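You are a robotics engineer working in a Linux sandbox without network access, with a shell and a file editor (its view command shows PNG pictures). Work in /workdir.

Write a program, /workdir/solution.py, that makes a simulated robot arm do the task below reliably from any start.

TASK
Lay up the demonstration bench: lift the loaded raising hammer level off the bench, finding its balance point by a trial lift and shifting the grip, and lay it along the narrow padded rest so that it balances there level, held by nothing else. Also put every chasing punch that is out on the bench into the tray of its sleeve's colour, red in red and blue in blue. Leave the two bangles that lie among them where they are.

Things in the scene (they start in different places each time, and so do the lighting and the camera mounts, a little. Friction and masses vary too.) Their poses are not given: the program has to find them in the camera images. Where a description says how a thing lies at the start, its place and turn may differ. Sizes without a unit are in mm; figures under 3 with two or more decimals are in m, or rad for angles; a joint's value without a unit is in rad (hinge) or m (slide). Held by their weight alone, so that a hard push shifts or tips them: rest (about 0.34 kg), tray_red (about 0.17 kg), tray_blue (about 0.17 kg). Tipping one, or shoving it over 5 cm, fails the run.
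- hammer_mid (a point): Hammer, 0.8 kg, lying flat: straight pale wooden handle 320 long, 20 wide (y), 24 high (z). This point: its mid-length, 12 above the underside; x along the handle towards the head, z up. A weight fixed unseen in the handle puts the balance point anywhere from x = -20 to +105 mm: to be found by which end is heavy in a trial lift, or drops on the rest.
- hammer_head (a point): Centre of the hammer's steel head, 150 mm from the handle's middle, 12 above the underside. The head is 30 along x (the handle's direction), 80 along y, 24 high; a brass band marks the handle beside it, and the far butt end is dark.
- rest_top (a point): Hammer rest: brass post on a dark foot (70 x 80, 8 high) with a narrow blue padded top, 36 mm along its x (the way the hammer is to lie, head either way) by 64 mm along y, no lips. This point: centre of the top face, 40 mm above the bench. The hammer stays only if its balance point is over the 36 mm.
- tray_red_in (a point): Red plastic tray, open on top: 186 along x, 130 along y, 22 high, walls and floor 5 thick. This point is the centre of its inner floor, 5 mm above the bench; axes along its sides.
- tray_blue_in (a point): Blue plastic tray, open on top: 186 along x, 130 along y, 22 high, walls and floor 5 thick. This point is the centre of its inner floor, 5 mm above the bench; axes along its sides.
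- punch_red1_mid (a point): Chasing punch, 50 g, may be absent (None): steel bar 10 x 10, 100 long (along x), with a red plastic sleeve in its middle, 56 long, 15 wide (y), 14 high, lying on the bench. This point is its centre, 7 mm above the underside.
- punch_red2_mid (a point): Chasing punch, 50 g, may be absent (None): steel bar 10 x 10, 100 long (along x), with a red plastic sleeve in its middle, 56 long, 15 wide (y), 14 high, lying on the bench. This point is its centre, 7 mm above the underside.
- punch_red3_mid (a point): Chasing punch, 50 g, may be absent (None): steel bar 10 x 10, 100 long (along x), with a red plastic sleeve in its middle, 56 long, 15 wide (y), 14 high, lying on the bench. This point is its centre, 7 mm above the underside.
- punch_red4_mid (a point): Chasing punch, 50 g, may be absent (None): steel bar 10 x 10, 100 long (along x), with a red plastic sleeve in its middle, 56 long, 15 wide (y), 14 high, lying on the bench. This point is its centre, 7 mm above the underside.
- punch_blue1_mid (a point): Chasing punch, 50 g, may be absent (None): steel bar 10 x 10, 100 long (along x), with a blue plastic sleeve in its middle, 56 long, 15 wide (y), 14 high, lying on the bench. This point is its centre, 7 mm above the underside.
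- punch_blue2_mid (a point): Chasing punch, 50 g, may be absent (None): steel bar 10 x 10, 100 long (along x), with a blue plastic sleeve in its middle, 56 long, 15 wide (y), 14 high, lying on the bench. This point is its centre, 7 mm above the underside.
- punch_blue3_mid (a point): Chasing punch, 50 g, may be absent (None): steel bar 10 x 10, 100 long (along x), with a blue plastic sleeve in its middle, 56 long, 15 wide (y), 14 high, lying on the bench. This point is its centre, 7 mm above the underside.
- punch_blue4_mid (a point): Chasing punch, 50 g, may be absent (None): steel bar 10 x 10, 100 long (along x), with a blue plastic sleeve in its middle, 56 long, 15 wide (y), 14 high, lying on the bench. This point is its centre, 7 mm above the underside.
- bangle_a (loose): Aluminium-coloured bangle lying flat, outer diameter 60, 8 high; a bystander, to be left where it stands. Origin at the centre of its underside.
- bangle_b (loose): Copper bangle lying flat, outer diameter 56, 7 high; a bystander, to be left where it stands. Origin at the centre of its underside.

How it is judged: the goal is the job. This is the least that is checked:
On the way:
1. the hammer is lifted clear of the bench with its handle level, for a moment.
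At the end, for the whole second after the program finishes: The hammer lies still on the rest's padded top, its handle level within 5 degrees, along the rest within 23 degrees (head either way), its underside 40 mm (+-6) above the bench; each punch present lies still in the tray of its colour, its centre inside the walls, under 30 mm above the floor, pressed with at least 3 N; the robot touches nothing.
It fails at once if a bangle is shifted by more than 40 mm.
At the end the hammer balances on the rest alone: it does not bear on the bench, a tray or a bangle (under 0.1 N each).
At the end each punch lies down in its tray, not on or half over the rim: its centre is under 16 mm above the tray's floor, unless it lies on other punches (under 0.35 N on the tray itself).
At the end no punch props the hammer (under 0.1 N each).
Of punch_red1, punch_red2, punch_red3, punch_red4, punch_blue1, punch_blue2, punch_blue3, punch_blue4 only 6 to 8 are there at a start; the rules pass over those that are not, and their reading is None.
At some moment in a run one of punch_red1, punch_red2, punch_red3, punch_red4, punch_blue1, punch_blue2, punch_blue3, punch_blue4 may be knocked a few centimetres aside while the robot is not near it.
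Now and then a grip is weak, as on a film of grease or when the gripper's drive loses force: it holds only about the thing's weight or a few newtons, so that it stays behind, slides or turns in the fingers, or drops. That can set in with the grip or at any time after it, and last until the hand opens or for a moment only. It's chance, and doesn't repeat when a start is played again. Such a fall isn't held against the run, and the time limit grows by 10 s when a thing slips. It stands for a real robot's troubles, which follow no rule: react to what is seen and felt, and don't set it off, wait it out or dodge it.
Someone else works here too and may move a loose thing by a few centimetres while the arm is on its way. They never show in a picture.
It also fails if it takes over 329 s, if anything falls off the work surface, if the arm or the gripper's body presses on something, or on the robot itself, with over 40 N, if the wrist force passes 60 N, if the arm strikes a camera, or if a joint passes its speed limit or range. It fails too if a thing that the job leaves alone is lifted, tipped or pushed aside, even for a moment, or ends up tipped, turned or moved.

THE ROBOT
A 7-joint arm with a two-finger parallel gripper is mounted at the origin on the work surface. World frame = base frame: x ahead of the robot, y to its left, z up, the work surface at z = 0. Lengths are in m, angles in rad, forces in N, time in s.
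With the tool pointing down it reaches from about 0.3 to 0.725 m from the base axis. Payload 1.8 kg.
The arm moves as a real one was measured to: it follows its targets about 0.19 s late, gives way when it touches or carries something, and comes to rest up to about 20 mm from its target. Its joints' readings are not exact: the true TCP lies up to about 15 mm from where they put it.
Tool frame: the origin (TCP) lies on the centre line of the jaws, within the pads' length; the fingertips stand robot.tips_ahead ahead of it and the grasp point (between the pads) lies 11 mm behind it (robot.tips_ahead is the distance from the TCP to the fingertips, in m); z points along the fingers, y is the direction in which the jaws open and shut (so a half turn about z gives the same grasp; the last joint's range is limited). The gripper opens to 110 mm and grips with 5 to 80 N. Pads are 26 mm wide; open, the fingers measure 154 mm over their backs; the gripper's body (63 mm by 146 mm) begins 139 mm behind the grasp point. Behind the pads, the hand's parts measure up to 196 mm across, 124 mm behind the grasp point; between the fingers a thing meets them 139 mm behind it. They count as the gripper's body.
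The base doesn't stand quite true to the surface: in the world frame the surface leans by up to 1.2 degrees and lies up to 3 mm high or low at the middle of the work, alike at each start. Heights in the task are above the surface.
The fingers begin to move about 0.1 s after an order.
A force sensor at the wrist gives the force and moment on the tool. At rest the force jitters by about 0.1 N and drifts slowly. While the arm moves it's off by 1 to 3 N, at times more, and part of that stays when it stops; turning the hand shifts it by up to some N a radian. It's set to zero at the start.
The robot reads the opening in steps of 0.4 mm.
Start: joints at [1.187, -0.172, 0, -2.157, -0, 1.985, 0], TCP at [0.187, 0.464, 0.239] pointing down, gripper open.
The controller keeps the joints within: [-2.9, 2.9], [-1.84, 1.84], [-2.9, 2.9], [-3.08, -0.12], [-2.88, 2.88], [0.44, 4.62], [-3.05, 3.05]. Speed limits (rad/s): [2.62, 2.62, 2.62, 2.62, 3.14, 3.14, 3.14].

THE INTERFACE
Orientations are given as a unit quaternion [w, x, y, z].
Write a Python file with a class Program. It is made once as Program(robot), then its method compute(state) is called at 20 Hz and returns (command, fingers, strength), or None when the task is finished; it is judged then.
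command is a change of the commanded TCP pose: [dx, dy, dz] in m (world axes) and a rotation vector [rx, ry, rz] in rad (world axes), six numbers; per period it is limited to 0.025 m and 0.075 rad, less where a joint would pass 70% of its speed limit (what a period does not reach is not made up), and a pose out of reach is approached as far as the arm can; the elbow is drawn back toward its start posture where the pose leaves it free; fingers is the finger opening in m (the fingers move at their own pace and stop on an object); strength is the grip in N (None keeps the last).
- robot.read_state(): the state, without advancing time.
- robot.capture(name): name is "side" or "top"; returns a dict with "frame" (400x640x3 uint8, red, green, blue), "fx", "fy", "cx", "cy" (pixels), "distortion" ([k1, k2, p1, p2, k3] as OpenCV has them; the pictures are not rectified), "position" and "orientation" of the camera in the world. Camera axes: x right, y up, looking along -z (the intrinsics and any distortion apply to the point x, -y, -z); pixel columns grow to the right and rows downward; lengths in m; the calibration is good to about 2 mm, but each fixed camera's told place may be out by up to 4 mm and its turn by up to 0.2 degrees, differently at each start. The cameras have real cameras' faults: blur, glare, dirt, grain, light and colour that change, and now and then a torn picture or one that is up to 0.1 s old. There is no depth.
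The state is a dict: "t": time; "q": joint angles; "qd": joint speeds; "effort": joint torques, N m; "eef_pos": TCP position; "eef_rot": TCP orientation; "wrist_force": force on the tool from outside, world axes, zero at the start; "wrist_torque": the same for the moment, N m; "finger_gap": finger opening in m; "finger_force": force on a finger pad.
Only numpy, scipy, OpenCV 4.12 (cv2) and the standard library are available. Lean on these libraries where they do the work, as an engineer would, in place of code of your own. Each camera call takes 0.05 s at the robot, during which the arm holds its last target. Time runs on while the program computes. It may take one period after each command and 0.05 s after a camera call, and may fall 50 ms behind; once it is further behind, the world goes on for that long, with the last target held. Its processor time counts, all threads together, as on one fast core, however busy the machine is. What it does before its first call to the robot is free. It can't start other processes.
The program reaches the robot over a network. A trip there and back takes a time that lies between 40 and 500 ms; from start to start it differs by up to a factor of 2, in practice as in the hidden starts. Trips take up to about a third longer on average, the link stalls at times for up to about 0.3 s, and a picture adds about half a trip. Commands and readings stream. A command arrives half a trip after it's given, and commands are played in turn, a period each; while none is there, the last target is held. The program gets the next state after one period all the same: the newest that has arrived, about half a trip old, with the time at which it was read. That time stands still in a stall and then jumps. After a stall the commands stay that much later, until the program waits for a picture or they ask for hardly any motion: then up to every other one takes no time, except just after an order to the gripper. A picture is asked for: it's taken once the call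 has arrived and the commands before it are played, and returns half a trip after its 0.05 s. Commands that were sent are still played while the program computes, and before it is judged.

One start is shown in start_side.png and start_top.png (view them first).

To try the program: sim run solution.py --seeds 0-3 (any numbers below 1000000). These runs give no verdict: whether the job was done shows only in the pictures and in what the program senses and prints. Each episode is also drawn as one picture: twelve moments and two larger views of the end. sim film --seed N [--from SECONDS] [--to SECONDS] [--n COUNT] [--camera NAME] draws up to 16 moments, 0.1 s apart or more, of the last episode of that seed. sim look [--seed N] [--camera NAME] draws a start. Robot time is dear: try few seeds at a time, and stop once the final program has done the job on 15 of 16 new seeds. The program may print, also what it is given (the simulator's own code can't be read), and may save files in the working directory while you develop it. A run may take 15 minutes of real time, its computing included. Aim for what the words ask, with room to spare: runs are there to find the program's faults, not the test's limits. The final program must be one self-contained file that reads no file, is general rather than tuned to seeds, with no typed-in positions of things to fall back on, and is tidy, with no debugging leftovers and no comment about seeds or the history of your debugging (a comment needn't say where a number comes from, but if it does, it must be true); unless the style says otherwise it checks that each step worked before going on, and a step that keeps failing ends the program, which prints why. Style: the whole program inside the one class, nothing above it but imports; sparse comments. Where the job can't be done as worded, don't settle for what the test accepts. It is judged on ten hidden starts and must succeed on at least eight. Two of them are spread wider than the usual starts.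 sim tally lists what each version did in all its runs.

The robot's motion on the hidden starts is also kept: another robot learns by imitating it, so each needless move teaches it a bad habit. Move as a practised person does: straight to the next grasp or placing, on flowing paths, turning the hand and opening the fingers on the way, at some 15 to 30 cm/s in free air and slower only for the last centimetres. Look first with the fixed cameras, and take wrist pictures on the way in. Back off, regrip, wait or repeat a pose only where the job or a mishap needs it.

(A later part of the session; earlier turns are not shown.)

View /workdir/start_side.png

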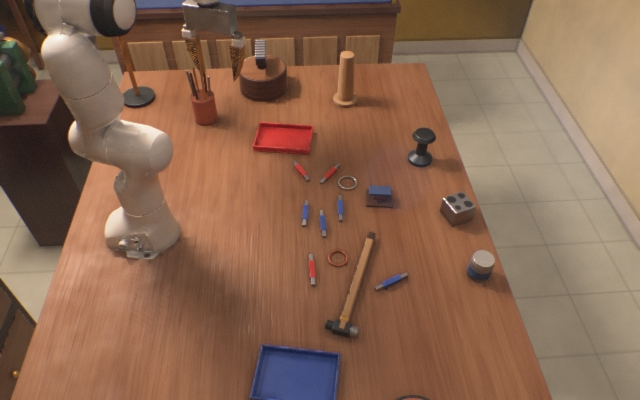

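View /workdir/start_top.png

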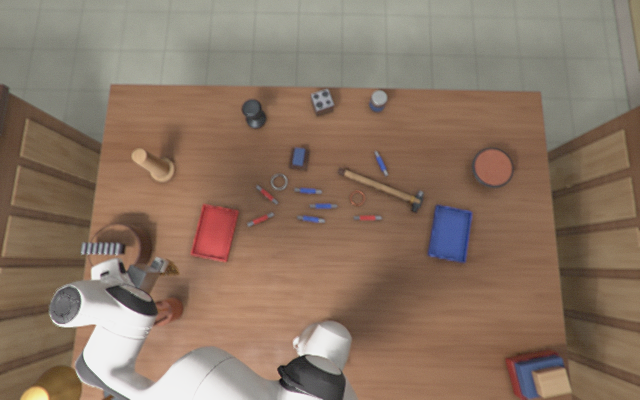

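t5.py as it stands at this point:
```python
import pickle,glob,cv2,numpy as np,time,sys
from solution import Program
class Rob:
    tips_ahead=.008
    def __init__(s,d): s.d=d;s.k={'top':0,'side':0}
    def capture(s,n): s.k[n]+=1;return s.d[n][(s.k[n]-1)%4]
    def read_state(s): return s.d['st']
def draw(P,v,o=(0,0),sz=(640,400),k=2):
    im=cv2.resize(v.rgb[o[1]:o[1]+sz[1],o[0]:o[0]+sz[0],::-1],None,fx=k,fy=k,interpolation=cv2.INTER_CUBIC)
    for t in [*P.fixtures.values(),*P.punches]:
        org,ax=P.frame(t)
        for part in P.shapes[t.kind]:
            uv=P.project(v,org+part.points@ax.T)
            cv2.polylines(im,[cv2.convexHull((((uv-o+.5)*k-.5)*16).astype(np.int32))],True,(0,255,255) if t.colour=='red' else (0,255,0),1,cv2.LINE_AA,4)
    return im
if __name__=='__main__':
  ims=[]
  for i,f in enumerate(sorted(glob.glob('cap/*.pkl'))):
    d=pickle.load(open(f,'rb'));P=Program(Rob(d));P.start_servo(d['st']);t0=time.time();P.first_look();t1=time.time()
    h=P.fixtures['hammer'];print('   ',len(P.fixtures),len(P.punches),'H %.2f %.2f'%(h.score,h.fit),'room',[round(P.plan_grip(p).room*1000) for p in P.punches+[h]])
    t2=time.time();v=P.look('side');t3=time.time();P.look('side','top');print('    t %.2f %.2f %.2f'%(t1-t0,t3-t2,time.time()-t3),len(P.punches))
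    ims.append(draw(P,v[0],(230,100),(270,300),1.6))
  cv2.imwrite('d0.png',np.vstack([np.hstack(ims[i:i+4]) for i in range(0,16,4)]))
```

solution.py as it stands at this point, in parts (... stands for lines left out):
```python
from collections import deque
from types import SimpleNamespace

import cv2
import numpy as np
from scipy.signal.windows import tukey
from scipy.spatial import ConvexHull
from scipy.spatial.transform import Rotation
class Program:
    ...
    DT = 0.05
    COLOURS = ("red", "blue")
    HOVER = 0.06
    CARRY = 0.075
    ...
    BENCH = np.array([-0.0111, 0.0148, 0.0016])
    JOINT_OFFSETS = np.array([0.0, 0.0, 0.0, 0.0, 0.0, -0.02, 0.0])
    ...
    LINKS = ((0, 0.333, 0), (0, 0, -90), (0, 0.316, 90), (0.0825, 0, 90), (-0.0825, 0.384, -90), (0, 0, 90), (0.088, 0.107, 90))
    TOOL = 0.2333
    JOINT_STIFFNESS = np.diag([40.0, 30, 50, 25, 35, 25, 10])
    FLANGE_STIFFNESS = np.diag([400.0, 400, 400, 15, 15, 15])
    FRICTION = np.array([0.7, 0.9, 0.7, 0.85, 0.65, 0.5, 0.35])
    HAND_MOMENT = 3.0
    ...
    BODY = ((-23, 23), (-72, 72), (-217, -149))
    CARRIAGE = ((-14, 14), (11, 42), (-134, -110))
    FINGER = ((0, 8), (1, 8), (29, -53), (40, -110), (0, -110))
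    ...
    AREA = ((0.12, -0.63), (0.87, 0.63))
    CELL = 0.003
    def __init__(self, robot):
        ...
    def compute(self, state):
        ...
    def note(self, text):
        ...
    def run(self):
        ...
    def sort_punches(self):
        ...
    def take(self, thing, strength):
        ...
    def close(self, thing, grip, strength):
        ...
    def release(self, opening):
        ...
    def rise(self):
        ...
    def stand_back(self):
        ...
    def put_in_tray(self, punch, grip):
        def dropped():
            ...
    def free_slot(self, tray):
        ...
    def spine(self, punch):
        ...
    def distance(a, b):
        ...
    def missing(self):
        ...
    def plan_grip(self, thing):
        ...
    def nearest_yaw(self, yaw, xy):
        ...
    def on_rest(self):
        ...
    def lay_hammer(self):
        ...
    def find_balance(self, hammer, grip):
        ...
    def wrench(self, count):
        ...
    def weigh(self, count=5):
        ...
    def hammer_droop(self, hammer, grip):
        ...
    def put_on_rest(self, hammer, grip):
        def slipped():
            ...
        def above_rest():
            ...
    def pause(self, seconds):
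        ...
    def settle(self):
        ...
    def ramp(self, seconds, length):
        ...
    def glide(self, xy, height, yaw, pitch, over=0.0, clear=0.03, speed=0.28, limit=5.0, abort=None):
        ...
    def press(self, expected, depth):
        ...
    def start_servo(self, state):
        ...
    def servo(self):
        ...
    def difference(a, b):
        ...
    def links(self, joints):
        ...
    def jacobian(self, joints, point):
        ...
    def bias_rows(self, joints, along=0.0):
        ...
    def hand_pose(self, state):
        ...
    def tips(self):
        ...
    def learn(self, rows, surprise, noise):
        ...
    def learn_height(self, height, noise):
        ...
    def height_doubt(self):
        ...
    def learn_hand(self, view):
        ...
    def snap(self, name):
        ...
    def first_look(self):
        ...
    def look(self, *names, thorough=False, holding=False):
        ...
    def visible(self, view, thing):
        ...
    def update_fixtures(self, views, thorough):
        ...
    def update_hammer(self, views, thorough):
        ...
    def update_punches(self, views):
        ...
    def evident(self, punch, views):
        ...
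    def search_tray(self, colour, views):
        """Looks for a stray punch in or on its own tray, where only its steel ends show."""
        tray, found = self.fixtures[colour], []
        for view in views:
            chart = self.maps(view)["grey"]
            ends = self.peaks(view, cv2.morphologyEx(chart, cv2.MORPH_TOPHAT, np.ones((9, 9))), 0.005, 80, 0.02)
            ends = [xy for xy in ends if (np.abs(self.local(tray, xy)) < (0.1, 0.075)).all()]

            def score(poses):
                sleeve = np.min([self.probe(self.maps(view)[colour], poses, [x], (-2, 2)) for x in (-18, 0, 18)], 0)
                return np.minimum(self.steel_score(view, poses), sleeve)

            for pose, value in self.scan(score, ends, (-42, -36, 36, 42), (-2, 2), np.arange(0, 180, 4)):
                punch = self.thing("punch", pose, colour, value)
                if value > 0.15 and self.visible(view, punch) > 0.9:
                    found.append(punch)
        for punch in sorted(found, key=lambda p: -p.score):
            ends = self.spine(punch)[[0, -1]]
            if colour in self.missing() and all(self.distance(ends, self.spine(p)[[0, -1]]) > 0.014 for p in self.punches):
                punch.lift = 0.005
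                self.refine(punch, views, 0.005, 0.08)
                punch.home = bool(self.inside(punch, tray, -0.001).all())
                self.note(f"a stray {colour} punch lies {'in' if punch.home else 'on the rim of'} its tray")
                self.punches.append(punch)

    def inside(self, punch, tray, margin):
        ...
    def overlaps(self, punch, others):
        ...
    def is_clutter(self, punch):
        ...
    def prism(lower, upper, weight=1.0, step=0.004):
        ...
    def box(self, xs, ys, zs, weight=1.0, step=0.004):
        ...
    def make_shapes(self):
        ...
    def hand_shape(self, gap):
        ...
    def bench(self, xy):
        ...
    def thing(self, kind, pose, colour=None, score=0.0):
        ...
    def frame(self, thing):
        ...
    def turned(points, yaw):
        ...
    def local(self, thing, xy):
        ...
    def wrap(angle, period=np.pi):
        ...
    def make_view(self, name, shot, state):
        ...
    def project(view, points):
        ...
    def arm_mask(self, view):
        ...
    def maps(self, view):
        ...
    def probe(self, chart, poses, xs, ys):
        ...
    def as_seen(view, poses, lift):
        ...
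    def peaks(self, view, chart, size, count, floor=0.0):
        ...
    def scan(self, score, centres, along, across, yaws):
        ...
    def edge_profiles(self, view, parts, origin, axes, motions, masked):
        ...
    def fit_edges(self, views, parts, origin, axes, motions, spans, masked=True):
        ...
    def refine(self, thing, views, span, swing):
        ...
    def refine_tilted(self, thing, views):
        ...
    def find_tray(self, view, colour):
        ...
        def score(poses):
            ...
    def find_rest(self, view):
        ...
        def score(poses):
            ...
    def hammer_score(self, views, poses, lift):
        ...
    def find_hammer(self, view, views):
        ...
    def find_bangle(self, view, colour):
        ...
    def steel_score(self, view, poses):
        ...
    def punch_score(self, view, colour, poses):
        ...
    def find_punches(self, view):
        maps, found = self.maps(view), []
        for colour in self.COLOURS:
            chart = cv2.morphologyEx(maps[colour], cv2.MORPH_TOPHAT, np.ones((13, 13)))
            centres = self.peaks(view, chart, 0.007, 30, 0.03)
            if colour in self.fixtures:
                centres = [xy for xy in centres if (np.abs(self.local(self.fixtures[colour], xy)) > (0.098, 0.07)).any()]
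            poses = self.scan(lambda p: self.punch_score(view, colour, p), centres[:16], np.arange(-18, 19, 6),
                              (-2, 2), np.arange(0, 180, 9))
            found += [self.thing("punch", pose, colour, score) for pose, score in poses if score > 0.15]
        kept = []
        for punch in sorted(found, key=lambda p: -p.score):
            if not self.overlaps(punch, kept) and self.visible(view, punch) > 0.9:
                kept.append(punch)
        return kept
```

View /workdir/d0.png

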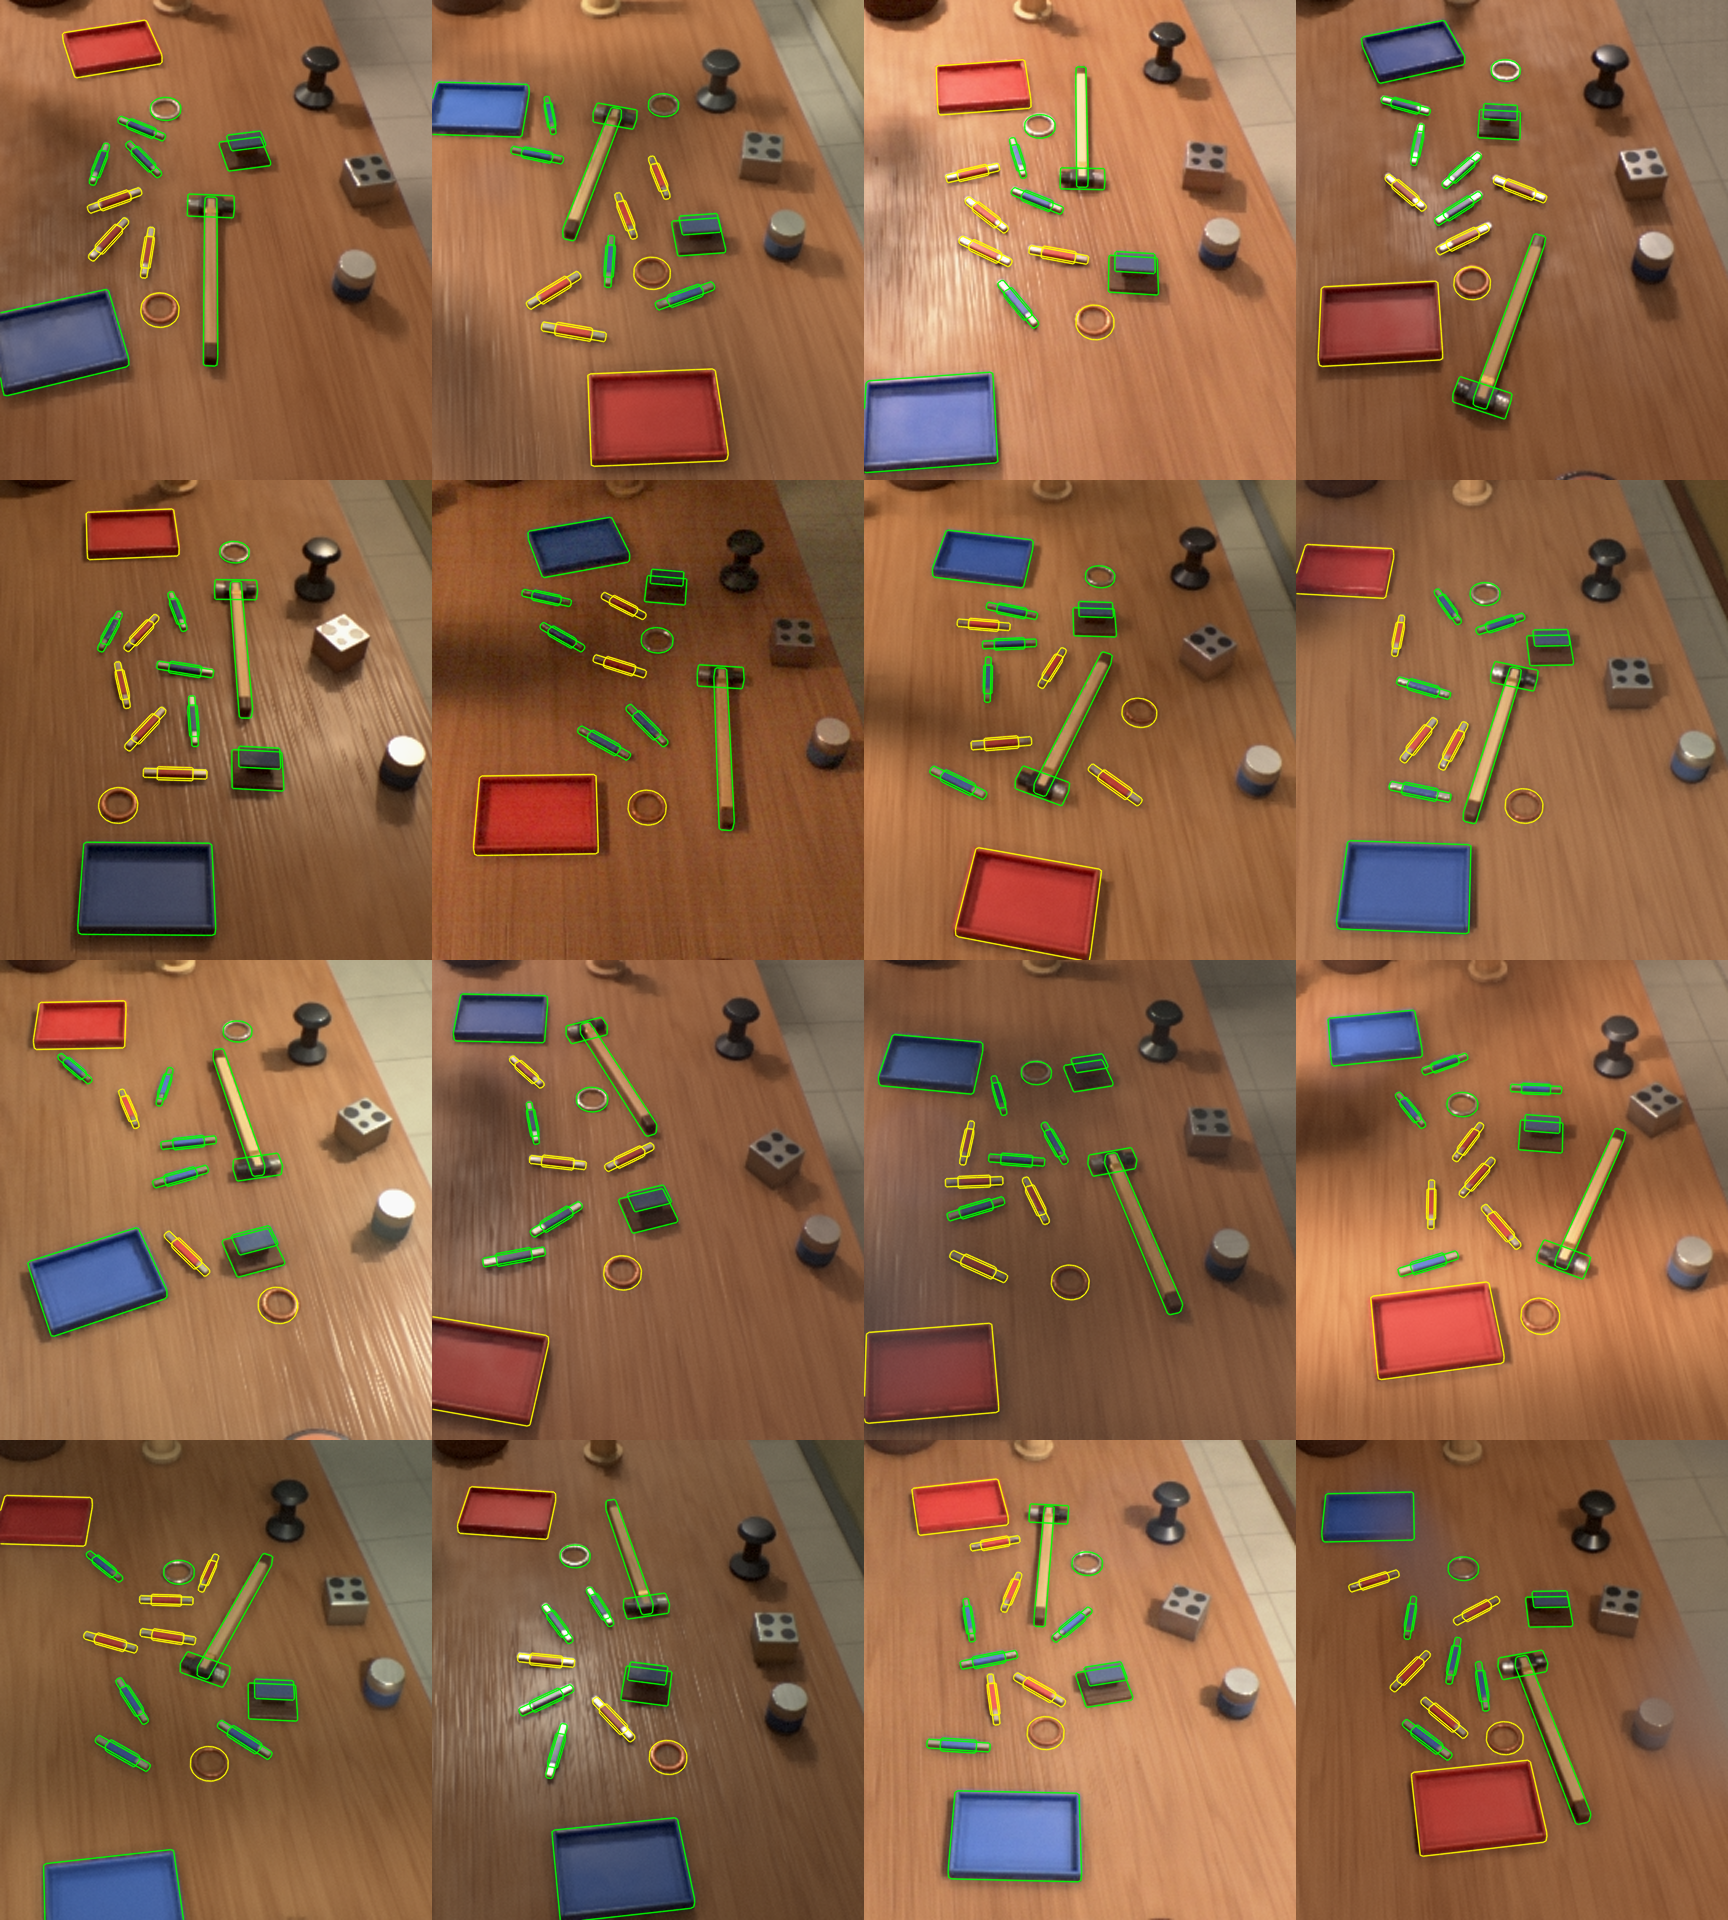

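```bash
cd /workdir; python3 - <<'E'
s=open('solution.py').read()
a=s.index("            poses = self.scan(lambda p: self.punch_score(view, colour, p), centres[:16]"); b=s.index("        kept = []\n        for punch in sorted(found",a)
s=s[:a]+'''            score = partial(self.punch_score, view, colour)
            for pose, value in self.scan(score, centres[:16], np.arange(-40, 41, 10), [0], np.arange(0, 180, 10)):
                if value > 0.08:
                    pose, value = self.scan(score, [pose], np.arange(-12, 13, 3), np.arange(-4, 5, 2),
                                            np.degrees(pose[2]) + np.arange(-12, 13, 4))[0]
                if value > 0.15:
                    found.append(self.thing("punch", pose, colour, value))
'''+s[b:]
s=s.replace("from types import","from functools import partial\nfrom types import")
open('solution.py','w').write(s)
E
python3 t5.py | grep -v -e room -e bench | tr '\n' ' '
cat > tail.py <<'E'


_Base = Program
class Program(_Base):
    def __init__(s, robot):
        s.L=[];s.V=[];s.H=[];s.K=[]
        super().__init__(robot)
    def snap(s,name):
        shot=s.robot.capture(name);st=s.robot.read_state()
        import copy
        s.V.append((name,shot,st,s.bias.copy(),copy.deepcopy((s.fixtures,s.punches,s.camera_shift))))
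        return s.make_view(name,shot,st)
    def learn(s,rows,surprise,noise):
        s.K.append((s.state['t'],rows,surprise,noise,s.bias.copy(),s.state));super().learn(rows,surprise,noise)
    def compute(s,st):
        try: r=super().compute(st)
        except Exception:
            import traceback;print(traceback.format_exc());r=None
        ax=s.hand_pose(st)[1]
        s.L.append((st,s.aim.copy(),s.tips(),s.yaw,ax,s.trim.copy(),s.opening))
        if r is None:
            import pickle,time
            f='log/r%d.pkl'%(time.time()*1000%1e9);print(f,'lag',s.lag,'bias',(s.bias*1000).round(1).tolist())
            pickle.dump((s.L,s.V,s.K,(s.fixtures,s.punches,s.bias)),open(f,'wb'))
        return r
E
cat > dr.sh <<'E'
cat solution.py tail.py > dev.py; sim run dev.py --seeds $1
E
sh dr.sh 0-1
```

```text
    t 0.54 0.14 0.26 6     t 0.60 0.14 0.27 8     t 0.57 0.13 0.26 7     t 0.55 0.14 0.26 7     t 0.55 0.14 0.25 8     t 0.52 0.13 0.25 6     t 0.56 0.13 0.26 8     t 0.52 0.13 0.25 7     t 0.52 0.14 0.25 6     t 0.52 0.13 0.24 6     t 0.55 0.13 0.26 8     t 0.55 0.13 0.26 8     t 0.54 0.14 0.25 8     t 0.51 0.12 0.24 6     t 0.55 0.14 0.26 8     t 0.53 0.13 0.25 8 seed 0: ran (113.42 s, 4.94 s of it while the program computed)
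  peaks (forces smoothed over 0.04 s; joint_speed as a share of its limit): {'wrist_N': 13.93, 'joint_speed': 0.5}; upsets: ['punch_red2 knocked at 49.7 s']
  printed:
       0.0 s  punches on the bench: {'red': 3, 'blue': 3}
       7.5 s  the blue punch slipped out
      18.2 s  blue punch laid in its tray
      26.5 s  red punch laid in its tray
      28.7 s  a stray blue punch lies on the rim of its tray
      39.5 s  blue punch laid in its tray
      47.5 s  red punch laid in its tray
      56.1 s  blue punch laid in its tray
      64.4 s  red punch laid in its tray
      68.7 s  a stray red punch lies on the rim of its tray
      72.0 s  no hold on the punch: the fingers closed to 1 mm
      78.2 s  no hold on the punch: the fingers closed to 0 mm
      79.6 s  the blue tray has moved by 13 mm
      84.4 s  no hold on the punch: the fingers closed to 0 mm
      96.6 s  red punch laid in its tray
     100.8 s  a stray red punch lies in its tray
     103.7 s  no hold on the punch: the fingers closed to 0 mm
     109.6 s  no hold on the punch: the fingers closed to 0 mm
    Stopped: a blue punch could not be picked up
    log/r218498491.pkl lag 9 bias [-0.3, 9.0, 1.4, -0.6, 0.6, -17.8, 0.0, -1.5, 0.5, 0.4, 1.4, 0.2, 0.4, -1.0, 0.1, -0.6]
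seed 1: ran (99.09 s, 2.98 s of it while the program computed)
  peaks (forces smoothed over 0.04 s; joint_speed as a share of its limit): {'wrist_N': 13.63, 'joint_speed': 0.56}; upsets: ['punch_blue1 knocked at 38.7 s']
  printed:
       0.0 s  punches on the bench: {'red': 4, 'blue': 4}
       9.3 s  blue punch laid in its tray
      16.8 s  blue punch laid in its tray
      25.4 s  red punch laid in its tray
      32.6 s  red punch laid in its tray
      41.3 s  blue punch laid in its tray
      44.1 s  a stray blue punch lies on the rim of its tray
      49.4 s  red punch laid in its tray
      56.4 s  red punch laid in its tray
      65.0 s  blue punch laid in its tray
      72.2 s  blue punch laid in its tray
      74.7 s  the blue tray has moved by 6 mm
      80.1 s  trial lift: 8.1 N, +46 mm from the grip, drooping +0 degrees
      85.3 s  trial lift: 8.3 N, -10 mm from the grip, drooping +0 degrees
      90.0 s  trial lift: 8.5 N, -6 mm from the grip, drooping +0 degrees
      94.5 s  hammer let down +0 mm from the rest's height
      96.6 s  done: the punches are in their trays and the hammer balances on the rest
    log/r218477468.pkl lag 7 bias [-1.1, 8.4, -1.0, -1.2, 0.1, -19.3, 0.0, 1.5, -0.6, -0.4, -1.9, -0.5, 0.3, -1.3, -0.3, -0.2]
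seed 0 drawn, picture: /workdir/pics/film_20_0.png
seed 1 drawn, picture: /workdir/pics/film_20_1.png
2 run
```

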